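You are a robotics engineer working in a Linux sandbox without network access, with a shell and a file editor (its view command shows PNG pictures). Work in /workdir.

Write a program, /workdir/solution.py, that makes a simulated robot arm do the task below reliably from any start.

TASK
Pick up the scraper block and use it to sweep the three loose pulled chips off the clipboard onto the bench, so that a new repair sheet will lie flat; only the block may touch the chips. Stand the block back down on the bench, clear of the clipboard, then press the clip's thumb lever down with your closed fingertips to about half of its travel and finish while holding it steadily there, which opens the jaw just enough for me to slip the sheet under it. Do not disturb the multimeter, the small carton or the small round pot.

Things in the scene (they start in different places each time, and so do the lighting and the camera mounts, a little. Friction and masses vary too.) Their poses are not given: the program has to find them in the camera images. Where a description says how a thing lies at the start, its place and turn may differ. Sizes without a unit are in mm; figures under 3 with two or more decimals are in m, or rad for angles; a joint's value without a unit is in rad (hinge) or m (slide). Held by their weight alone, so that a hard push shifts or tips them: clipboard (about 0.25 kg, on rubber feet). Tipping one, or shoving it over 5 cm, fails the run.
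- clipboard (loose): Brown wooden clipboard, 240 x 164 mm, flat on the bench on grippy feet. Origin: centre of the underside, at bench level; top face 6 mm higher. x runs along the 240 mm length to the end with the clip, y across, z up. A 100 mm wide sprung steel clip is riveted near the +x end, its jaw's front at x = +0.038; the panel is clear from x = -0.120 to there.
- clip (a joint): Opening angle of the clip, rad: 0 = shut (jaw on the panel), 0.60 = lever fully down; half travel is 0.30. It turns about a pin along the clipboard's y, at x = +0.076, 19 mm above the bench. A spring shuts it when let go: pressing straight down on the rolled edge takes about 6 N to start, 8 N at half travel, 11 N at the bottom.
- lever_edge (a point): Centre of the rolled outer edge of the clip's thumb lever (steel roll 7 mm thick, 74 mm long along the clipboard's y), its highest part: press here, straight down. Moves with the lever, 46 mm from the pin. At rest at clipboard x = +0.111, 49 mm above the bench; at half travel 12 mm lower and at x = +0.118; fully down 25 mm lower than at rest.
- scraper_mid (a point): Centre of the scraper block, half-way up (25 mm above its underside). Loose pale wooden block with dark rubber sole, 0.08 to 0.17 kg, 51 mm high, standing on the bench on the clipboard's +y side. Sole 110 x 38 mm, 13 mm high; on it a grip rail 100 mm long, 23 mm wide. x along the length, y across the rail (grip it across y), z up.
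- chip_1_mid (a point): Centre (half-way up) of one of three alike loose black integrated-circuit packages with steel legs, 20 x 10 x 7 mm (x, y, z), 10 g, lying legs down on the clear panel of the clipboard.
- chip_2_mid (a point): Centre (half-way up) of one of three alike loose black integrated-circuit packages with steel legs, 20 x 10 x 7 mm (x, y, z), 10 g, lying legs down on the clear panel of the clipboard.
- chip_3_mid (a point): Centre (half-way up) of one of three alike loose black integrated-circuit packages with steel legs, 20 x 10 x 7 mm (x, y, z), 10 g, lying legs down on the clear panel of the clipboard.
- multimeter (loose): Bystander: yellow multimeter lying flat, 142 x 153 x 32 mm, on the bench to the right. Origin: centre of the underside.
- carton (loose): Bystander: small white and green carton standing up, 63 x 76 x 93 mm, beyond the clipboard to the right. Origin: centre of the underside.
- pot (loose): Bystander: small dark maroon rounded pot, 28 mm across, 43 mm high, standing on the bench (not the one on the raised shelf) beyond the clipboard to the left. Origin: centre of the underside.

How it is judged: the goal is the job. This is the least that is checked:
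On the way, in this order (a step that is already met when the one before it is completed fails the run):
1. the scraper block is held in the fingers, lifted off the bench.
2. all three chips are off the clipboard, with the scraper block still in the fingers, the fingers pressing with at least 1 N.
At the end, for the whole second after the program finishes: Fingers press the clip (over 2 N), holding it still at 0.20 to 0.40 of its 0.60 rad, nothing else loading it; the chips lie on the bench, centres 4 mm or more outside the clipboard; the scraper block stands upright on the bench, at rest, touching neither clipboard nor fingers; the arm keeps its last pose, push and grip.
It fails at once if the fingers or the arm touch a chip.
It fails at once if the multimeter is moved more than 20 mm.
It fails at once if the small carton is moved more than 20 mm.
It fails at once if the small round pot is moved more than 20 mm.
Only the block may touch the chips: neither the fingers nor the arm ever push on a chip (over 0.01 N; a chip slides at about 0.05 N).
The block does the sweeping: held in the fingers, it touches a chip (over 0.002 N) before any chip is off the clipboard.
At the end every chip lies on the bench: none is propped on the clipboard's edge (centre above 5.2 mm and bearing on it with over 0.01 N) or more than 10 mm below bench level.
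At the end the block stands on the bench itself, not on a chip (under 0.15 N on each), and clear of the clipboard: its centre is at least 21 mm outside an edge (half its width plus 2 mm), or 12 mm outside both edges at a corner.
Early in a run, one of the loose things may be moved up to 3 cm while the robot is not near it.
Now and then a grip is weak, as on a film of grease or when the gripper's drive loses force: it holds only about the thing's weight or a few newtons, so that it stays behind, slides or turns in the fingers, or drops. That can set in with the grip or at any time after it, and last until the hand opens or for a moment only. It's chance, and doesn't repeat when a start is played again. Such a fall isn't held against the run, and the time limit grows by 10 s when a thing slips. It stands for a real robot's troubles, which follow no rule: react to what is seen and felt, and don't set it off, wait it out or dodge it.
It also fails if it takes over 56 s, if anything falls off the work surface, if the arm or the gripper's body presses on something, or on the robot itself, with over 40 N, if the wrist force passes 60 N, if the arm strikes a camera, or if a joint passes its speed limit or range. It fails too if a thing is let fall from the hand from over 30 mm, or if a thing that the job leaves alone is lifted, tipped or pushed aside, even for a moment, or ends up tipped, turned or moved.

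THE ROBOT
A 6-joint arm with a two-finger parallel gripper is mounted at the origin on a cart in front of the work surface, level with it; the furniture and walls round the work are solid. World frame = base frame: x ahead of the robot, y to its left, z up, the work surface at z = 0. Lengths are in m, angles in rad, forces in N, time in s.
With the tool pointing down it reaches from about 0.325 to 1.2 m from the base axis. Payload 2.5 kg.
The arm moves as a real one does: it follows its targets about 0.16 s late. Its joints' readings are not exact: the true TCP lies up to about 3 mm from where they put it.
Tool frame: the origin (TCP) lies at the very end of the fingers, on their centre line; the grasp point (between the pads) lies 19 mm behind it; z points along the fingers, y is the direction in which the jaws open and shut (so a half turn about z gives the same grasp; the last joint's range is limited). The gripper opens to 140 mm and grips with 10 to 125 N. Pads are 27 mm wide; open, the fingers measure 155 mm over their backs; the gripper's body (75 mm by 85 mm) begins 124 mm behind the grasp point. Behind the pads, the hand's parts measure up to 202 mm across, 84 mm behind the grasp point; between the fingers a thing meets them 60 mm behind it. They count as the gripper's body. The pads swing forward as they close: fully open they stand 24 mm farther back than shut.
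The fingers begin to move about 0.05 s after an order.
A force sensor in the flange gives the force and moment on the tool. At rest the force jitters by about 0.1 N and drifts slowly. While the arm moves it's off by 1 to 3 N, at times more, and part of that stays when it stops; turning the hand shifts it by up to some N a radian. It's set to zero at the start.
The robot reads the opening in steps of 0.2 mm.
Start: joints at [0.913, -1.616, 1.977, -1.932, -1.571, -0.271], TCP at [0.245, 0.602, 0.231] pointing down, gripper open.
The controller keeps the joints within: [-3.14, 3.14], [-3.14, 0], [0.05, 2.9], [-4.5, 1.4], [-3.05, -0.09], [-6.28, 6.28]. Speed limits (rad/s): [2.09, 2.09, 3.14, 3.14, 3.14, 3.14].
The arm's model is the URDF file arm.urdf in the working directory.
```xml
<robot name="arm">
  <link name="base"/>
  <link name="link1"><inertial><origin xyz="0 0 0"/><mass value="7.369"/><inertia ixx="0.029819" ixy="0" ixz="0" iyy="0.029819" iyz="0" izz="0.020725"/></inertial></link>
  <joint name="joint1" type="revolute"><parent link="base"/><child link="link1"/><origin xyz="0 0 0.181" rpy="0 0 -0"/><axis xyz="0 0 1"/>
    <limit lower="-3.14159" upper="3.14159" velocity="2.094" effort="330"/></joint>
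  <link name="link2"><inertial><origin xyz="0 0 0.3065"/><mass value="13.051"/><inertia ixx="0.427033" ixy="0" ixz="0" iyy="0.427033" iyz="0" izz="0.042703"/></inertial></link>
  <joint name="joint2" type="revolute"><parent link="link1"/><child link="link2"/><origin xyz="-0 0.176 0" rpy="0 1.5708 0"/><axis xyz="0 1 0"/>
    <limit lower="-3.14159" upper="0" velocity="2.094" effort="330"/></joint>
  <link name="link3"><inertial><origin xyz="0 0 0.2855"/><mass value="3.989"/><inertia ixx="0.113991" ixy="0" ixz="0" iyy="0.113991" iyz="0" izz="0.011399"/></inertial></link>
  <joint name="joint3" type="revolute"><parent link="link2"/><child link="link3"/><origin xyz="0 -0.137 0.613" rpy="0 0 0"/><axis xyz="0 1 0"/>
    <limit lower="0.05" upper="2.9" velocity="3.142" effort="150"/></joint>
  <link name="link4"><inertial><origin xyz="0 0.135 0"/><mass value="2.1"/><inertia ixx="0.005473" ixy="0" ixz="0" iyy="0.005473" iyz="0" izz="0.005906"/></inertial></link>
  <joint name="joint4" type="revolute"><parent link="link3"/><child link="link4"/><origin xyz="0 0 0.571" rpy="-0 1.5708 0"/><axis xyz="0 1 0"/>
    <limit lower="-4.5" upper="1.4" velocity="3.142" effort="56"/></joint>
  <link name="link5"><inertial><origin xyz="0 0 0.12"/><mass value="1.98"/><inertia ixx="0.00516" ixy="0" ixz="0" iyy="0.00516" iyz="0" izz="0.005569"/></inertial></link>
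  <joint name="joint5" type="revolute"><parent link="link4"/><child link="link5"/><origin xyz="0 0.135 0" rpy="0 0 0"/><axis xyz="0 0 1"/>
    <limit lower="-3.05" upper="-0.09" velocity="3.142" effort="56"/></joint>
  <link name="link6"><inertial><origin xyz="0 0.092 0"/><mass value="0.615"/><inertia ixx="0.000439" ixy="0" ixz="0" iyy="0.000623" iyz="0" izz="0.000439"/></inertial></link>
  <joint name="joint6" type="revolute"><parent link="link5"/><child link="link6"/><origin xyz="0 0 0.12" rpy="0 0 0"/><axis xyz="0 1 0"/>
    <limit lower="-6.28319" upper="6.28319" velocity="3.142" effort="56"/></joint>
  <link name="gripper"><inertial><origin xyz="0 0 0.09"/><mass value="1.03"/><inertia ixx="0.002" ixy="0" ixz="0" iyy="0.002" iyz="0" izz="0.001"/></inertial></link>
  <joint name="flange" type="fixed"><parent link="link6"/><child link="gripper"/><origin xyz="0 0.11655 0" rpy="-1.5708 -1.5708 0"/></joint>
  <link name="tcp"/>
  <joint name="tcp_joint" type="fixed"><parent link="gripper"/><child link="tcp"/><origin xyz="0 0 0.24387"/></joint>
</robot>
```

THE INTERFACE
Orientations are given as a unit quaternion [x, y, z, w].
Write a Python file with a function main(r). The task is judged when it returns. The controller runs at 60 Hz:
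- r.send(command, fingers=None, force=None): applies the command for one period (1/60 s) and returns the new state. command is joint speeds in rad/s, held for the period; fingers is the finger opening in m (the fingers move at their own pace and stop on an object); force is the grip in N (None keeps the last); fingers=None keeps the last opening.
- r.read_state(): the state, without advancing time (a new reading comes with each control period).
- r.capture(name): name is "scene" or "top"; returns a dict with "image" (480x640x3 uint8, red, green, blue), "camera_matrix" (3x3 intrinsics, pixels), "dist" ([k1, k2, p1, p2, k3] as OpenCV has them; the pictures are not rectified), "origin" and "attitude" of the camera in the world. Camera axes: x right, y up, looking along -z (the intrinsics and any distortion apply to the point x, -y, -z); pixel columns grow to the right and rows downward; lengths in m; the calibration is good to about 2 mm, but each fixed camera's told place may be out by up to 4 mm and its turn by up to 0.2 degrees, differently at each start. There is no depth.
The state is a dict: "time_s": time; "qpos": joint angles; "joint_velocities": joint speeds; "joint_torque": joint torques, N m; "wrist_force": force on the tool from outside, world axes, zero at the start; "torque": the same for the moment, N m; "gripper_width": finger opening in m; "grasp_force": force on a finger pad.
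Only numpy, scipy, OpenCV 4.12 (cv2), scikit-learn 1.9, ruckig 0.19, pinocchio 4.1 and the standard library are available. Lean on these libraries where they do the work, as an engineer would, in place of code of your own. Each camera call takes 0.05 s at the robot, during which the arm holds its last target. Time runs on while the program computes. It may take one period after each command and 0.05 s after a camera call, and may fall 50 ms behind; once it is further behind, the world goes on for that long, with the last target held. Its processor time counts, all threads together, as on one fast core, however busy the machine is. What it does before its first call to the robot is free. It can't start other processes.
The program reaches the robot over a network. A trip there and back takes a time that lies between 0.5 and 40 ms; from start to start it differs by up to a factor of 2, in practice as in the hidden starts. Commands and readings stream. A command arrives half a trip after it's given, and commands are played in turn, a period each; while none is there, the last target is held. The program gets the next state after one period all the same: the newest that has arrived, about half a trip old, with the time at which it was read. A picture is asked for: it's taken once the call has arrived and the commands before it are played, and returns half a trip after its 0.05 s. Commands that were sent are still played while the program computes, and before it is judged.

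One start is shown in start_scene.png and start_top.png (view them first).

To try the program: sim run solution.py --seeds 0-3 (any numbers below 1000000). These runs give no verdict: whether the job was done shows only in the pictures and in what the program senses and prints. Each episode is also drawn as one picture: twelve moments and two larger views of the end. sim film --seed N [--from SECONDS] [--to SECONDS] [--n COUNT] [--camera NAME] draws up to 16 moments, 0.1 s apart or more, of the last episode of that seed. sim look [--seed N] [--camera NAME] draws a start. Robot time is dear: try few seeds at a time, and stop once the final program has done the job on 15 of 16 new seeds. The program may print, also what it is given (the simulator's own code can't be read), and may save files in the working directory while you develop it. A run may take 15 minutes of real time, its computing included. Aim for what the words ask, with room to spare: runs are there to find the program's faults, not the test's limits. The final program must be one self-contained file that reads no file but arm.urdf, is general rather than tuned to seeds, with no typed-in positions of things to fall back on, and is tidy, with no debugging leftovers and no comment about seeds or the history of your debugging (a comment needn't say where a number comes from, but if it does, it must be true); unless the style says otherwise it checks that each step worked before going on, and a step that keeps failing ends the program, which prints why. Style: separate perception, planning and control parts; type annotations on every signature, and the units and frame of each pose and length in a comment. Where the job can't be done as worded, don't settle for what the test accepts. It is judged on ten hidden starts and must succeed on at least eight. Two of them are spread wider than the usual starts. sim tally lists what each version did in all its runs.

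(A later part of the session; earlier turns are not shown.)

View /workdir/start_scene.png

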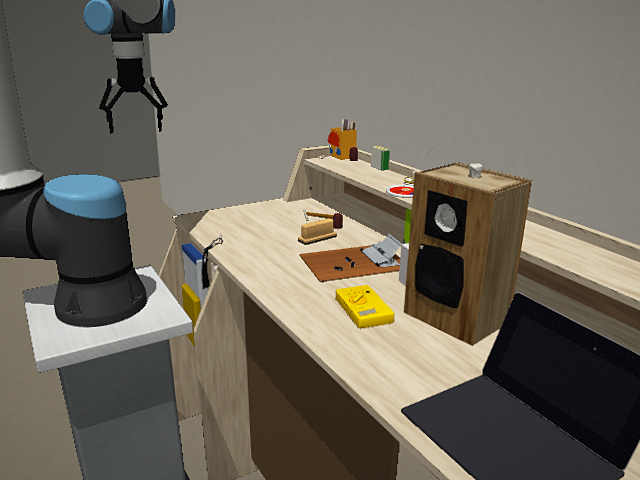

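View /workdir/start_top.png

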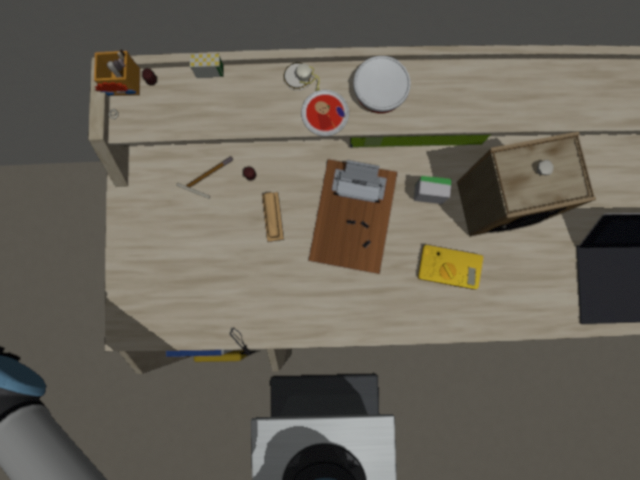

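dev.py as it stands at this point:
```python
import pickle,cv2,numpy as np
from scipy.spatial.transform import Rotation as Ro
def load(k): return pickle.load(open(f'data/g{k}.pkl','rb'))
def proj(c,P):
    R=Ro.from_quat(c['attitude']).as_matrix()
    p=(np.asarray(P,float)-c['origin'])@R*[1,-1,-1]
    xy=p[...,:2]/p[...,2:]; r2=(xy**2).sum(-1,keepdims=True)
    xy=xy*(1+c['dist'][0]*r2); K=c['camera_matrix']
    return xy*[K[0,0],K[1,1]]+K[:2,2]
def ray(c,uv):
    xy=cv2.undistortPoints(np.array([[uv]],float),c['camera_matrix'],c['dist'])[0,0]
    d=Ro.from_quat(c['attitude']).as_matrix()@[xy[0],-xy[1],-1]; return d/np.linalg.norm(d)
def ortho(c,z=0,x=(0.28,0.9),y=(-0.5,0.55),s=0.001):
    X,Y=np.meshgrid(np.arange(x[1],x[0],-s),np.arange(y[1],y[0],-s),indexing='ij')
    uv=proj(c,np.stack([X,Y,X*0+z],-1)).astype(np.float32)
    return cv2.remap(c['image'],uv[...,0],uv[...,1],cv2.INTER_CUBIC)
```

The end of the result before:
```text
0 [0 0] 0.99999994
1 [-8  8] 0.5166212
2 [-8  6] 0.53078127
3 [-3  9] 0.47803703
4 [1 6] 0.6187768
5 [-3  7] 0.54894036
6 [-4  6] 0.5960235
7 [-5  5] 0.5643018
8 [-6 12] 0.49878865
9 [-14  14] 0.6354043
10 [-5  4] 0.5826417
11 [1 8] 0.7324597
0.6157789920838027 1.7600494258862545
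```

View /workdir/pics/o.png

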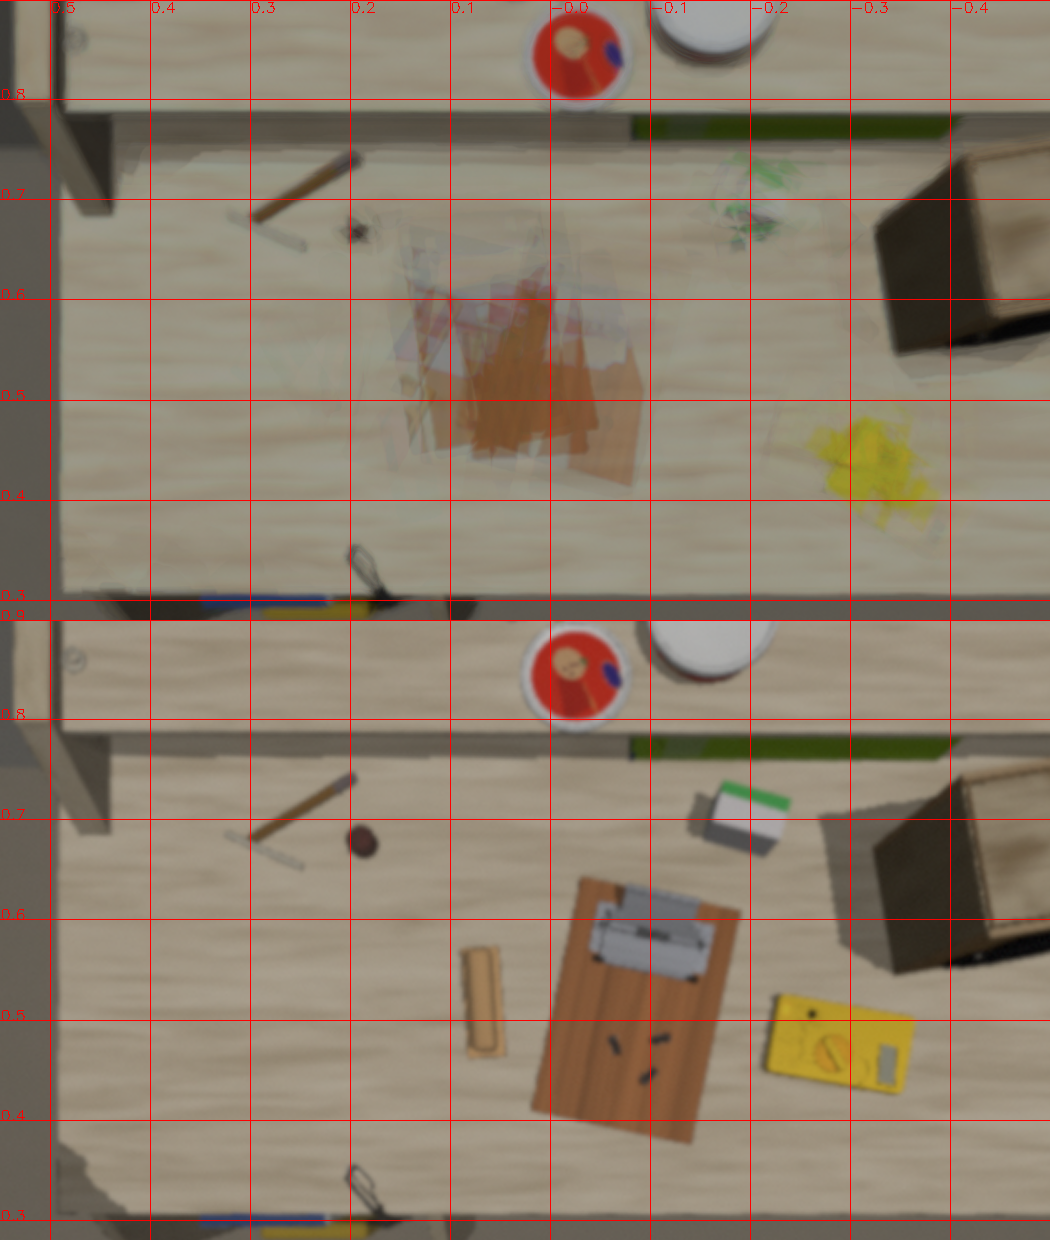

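```bash
cd /workdir; cat > v3.py <<'E'
from dev import *
d=load(10)
# rectify both cameras at several heights to find the shelf's level
rows=[]
for z in (0.15,0.17,0.19,0.21):
    a=ortho(d['top'],z,(0.66,0.92),(-0.1,0.5)); b=ortho(d['scene'],z,(0.66,0.92),(-0.1,0.5))
    o=np.hstack([a,b,(a//2+b//2)])[...,::-1].copy()
    for x in (0.7,0.75,0.8): cv2.line(o,(0,int((0.92-x)*1000)),(1800,int((0.92-x)*1000)),(255,0,0))
    rows.append(o)
cv2.imwrite('pics/o.png',np.vstack(rows))
B={0:(.47,.16),1:(.59,.17),2:(.56,.28),3:(.52,.23),4:(.55,.17),5:(.47,.18),6:(.53,.11),7:(.5,.3),8:(.55,.24),9:(.53,.26),10:(.52,.07),11:(.47,.3)}
t=[];s=[]
for k in range(12):
    d=load(k)
    for cam,L in (('top',t),('scene',s)):
        u,v=proj(d[cam],[*B[k],.025]).astype(int)
        L.append(cv2.resize(d[cam]['image'][v-37:v+37,u-37:u+37,::-1],None,fx=4,fy=4,interpolation=cv2.INTER_NEAREST))
cv2.imwrite('pics/b.png',np.vstack([np.hstack(t[:6]),np.hstack(s[:6]),np.hstack(t[6:]),np.hstack(s[6:])]))
E
python v3.py
```

View /workdir/pics/o.png

View /workdir/pics/b.png

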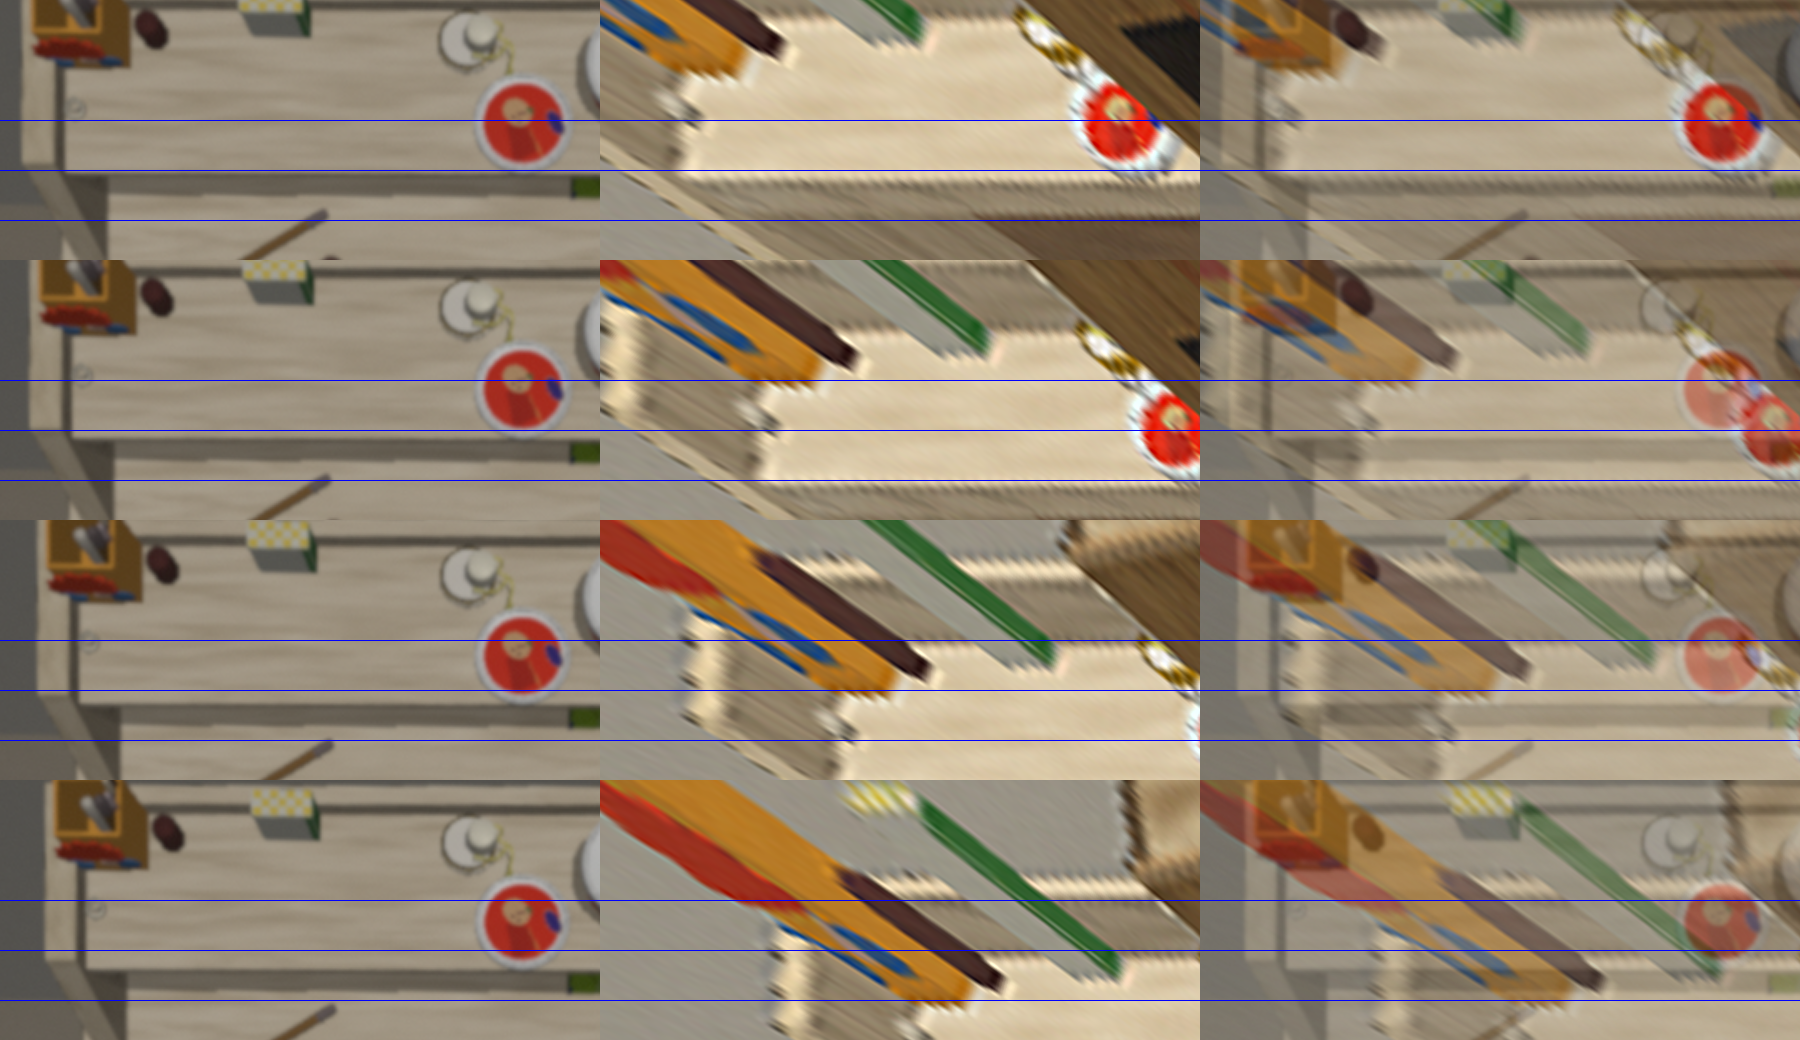

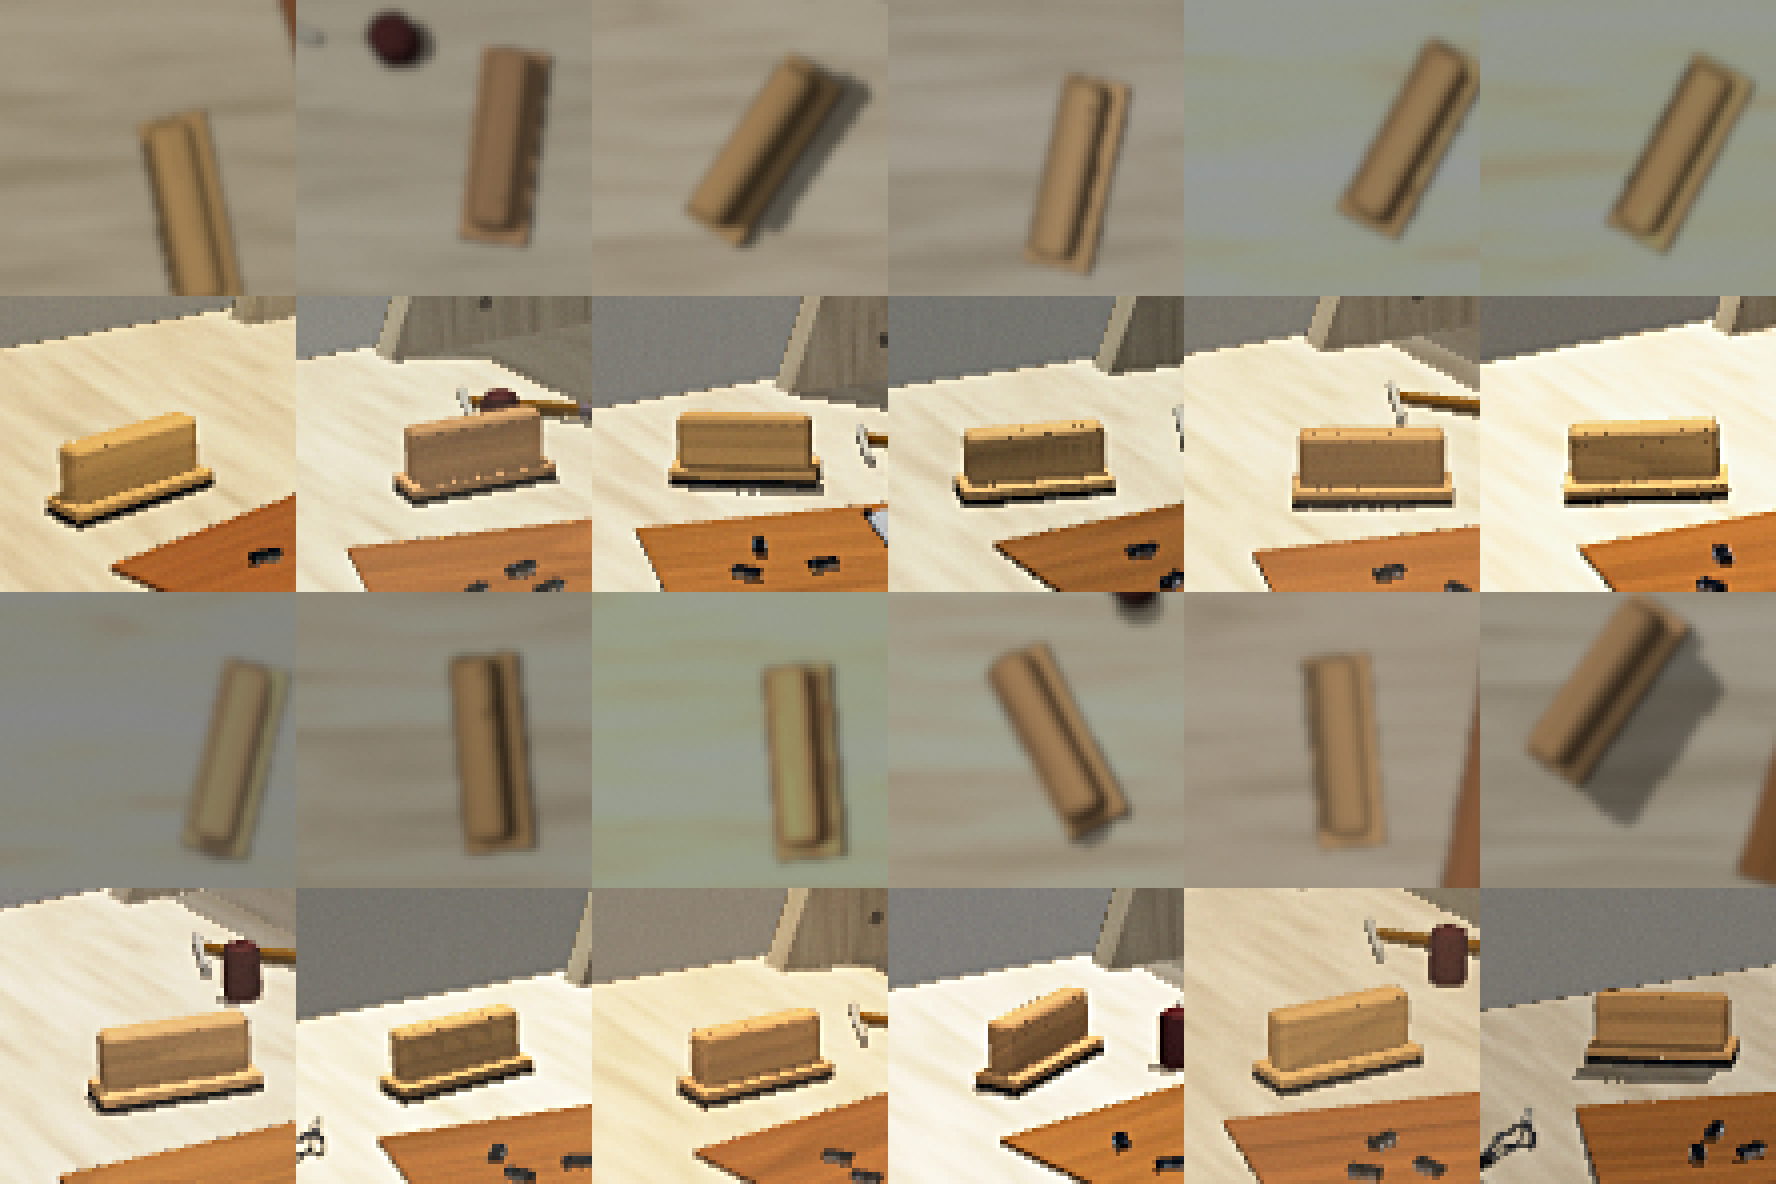

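```bash
cd /workdir; cat > v4.py <<'E'
from dev import *
rows=[]
for k in (0,1,3,4,6,8,9,11):
    im=ortho(load(k)['top'],0,(0.28,0.8),(-0.45,0.45),0.002).astype(np.float32)+4
    L=np.log(im); L-=np.median(L.reshape(-1,3),0)
    a=L[...,0]-L[...,1]; b=L[...,1]-L[...,2]; w=L[...,0]-L[...,2]
    cm=lambda x:cv2.applyColorMap(np.clip(x*255,0,255).astype(np.uint8),cv2.COLORMAP_TURBO)
    rows.append(np.hstack([im[...,::-1].clip(0,255).astype(np.uint8),cm((a+.1)/.6),cm((w+.2)/1.2),cm(-L[...,0]/1.5+.1)]))
cv2.imwrite('pics/o.png',np.vstack(rows))
E
python v4.py
```

View /workdir/pics/o.png

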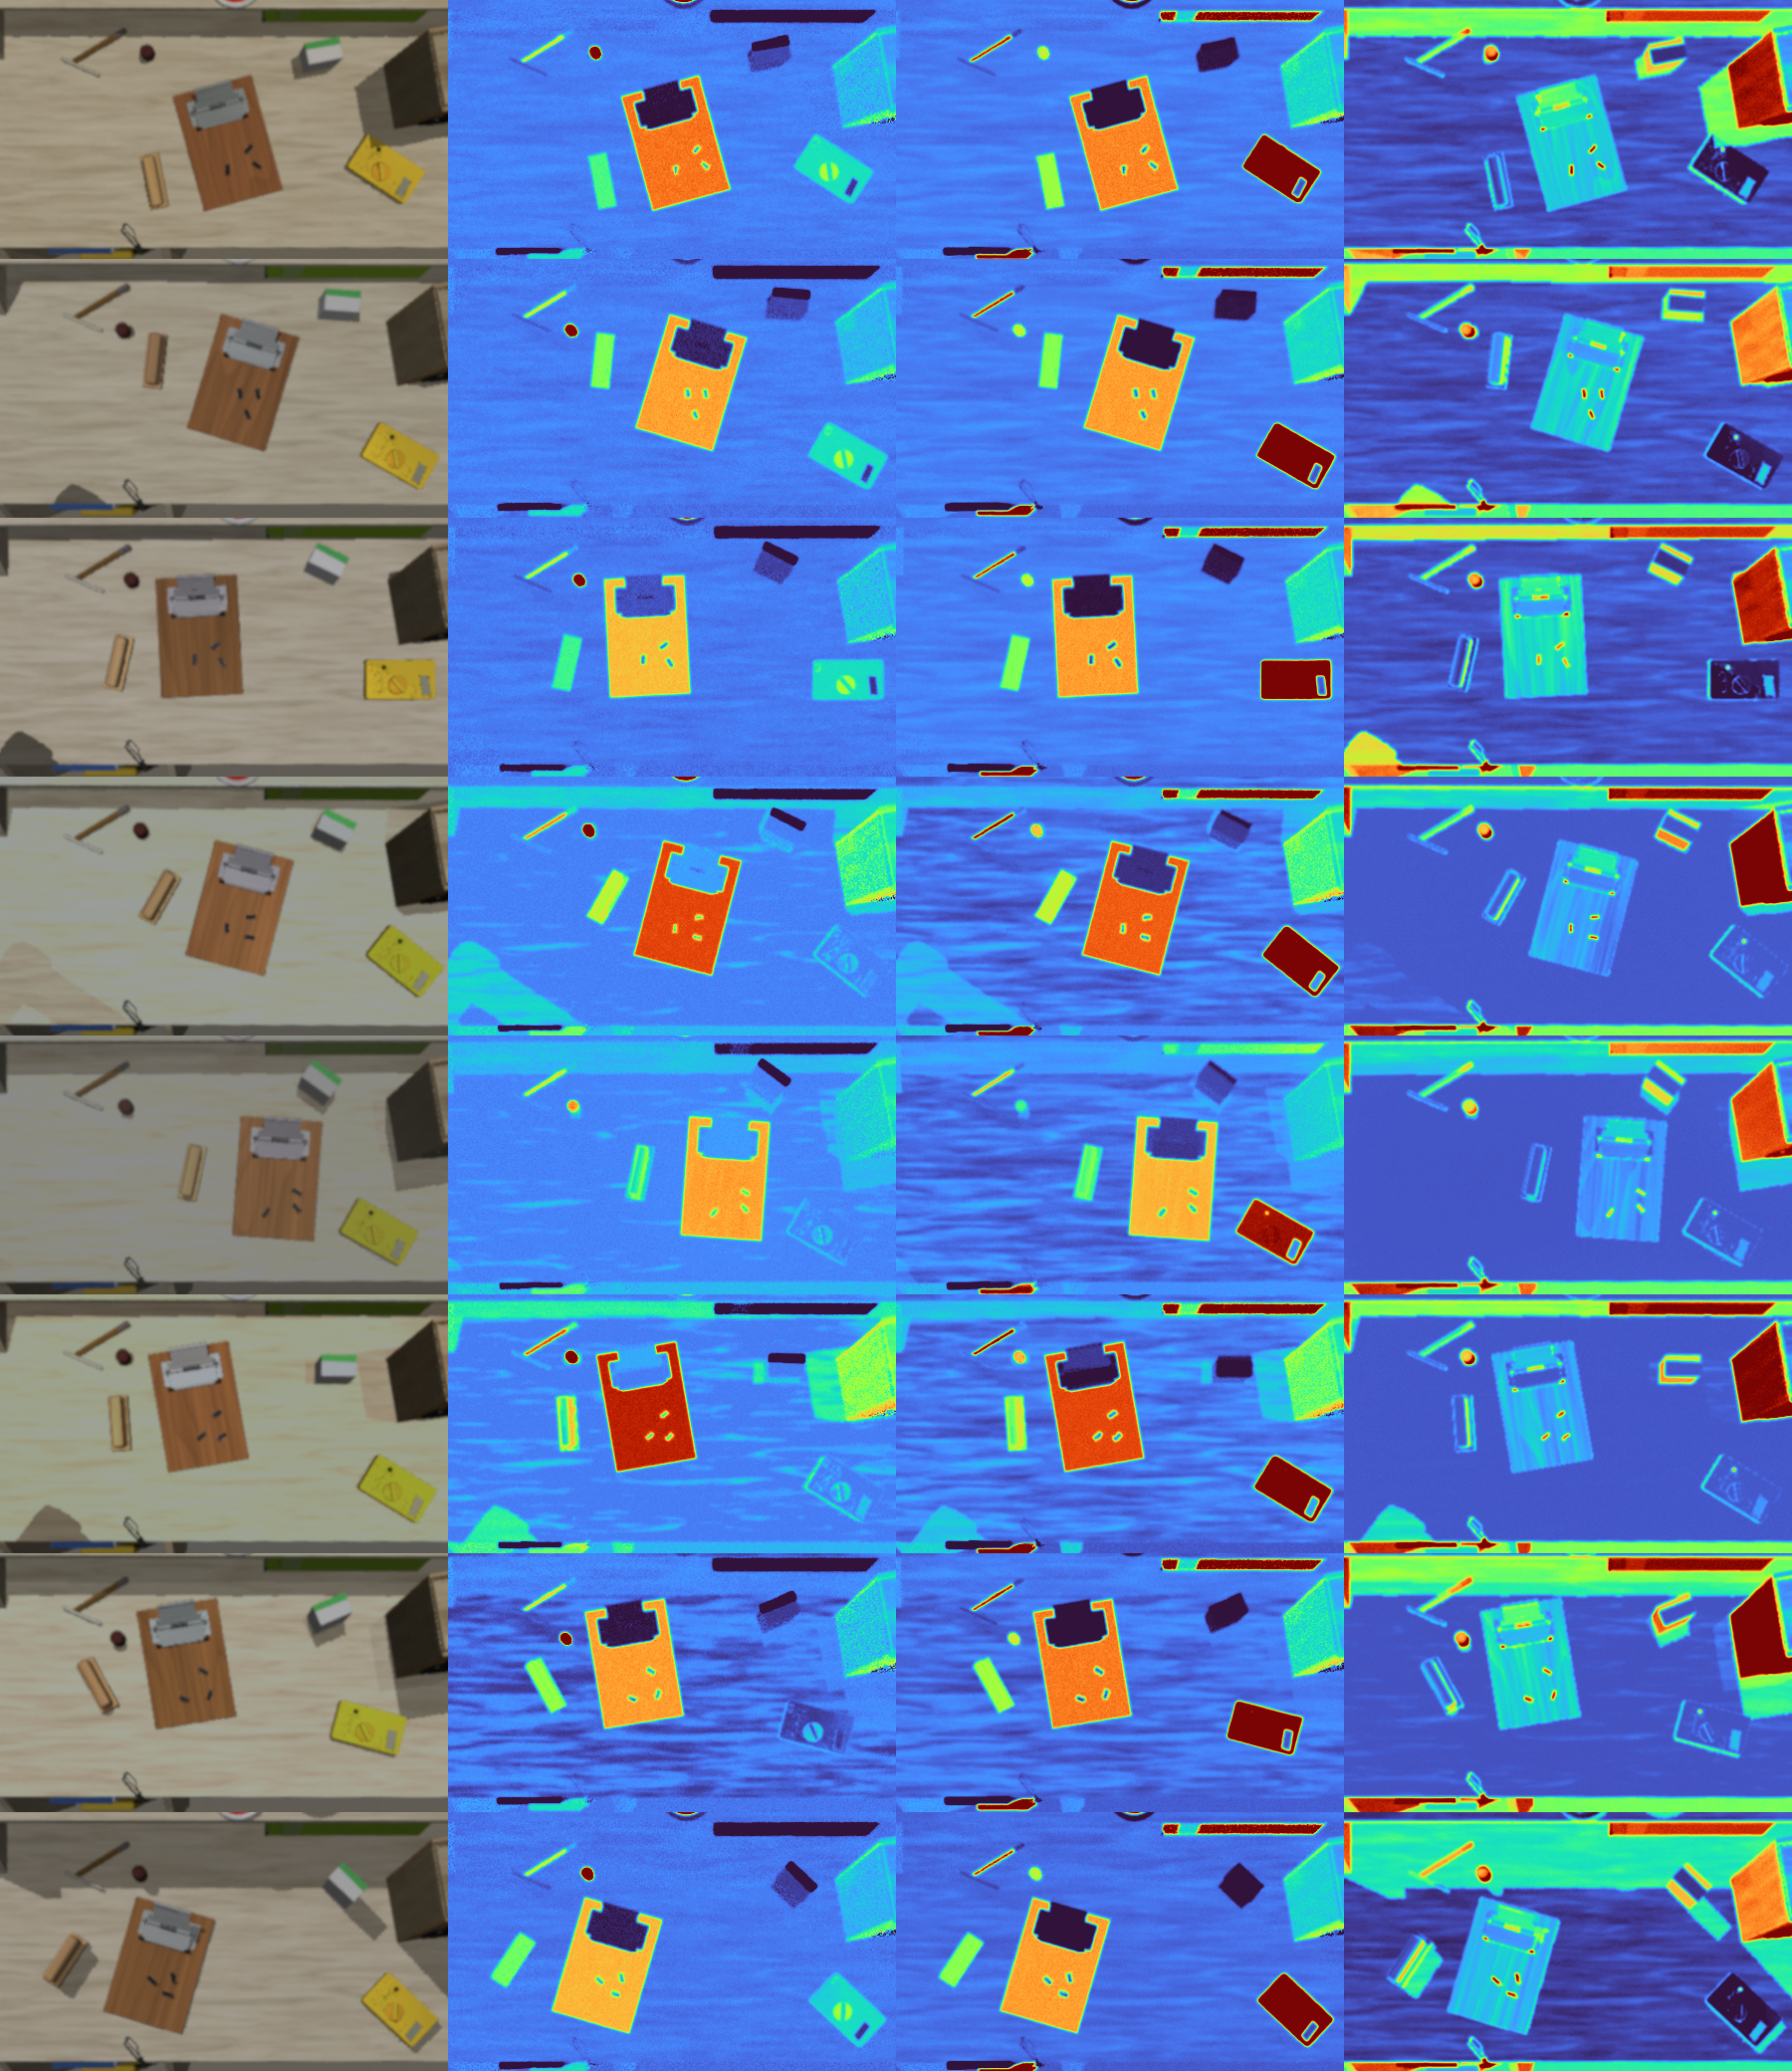

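```bash
cd /workdir; cat > v5.py <<'E'
from dev import *
rows=[]
for k in range(12):
    c=load(k)['scene']
    ref=np.median(np.log(ortho(c,0,(0.32,0.72),(-0.3,0.45),0.004).astype(np.float32)+8).reshape(-1,3),0)
    im=c['image'][185:320,225:425].astype(np.float32)
    L=np.log(im+8)-ref
    w=L[...,0]-L[...,2]
    cm=lambda x:cv2.applyColorMap(np.clip(x*255,0,255).astype(np.uint8),cv2.COLORMAP_TURBO)
    rows.append(cv2.resize(cm((w+.3)/2),None,fx=3,fy=3,interpolation=cv2.INTER_NEAREST))
cv2.imwrite('pics/o.png',np.vstack([np.hstack(rows[i:i+3]) for i in range(0,12,3)]))
E
python v5.py
```

View /workdir/pics/o.png

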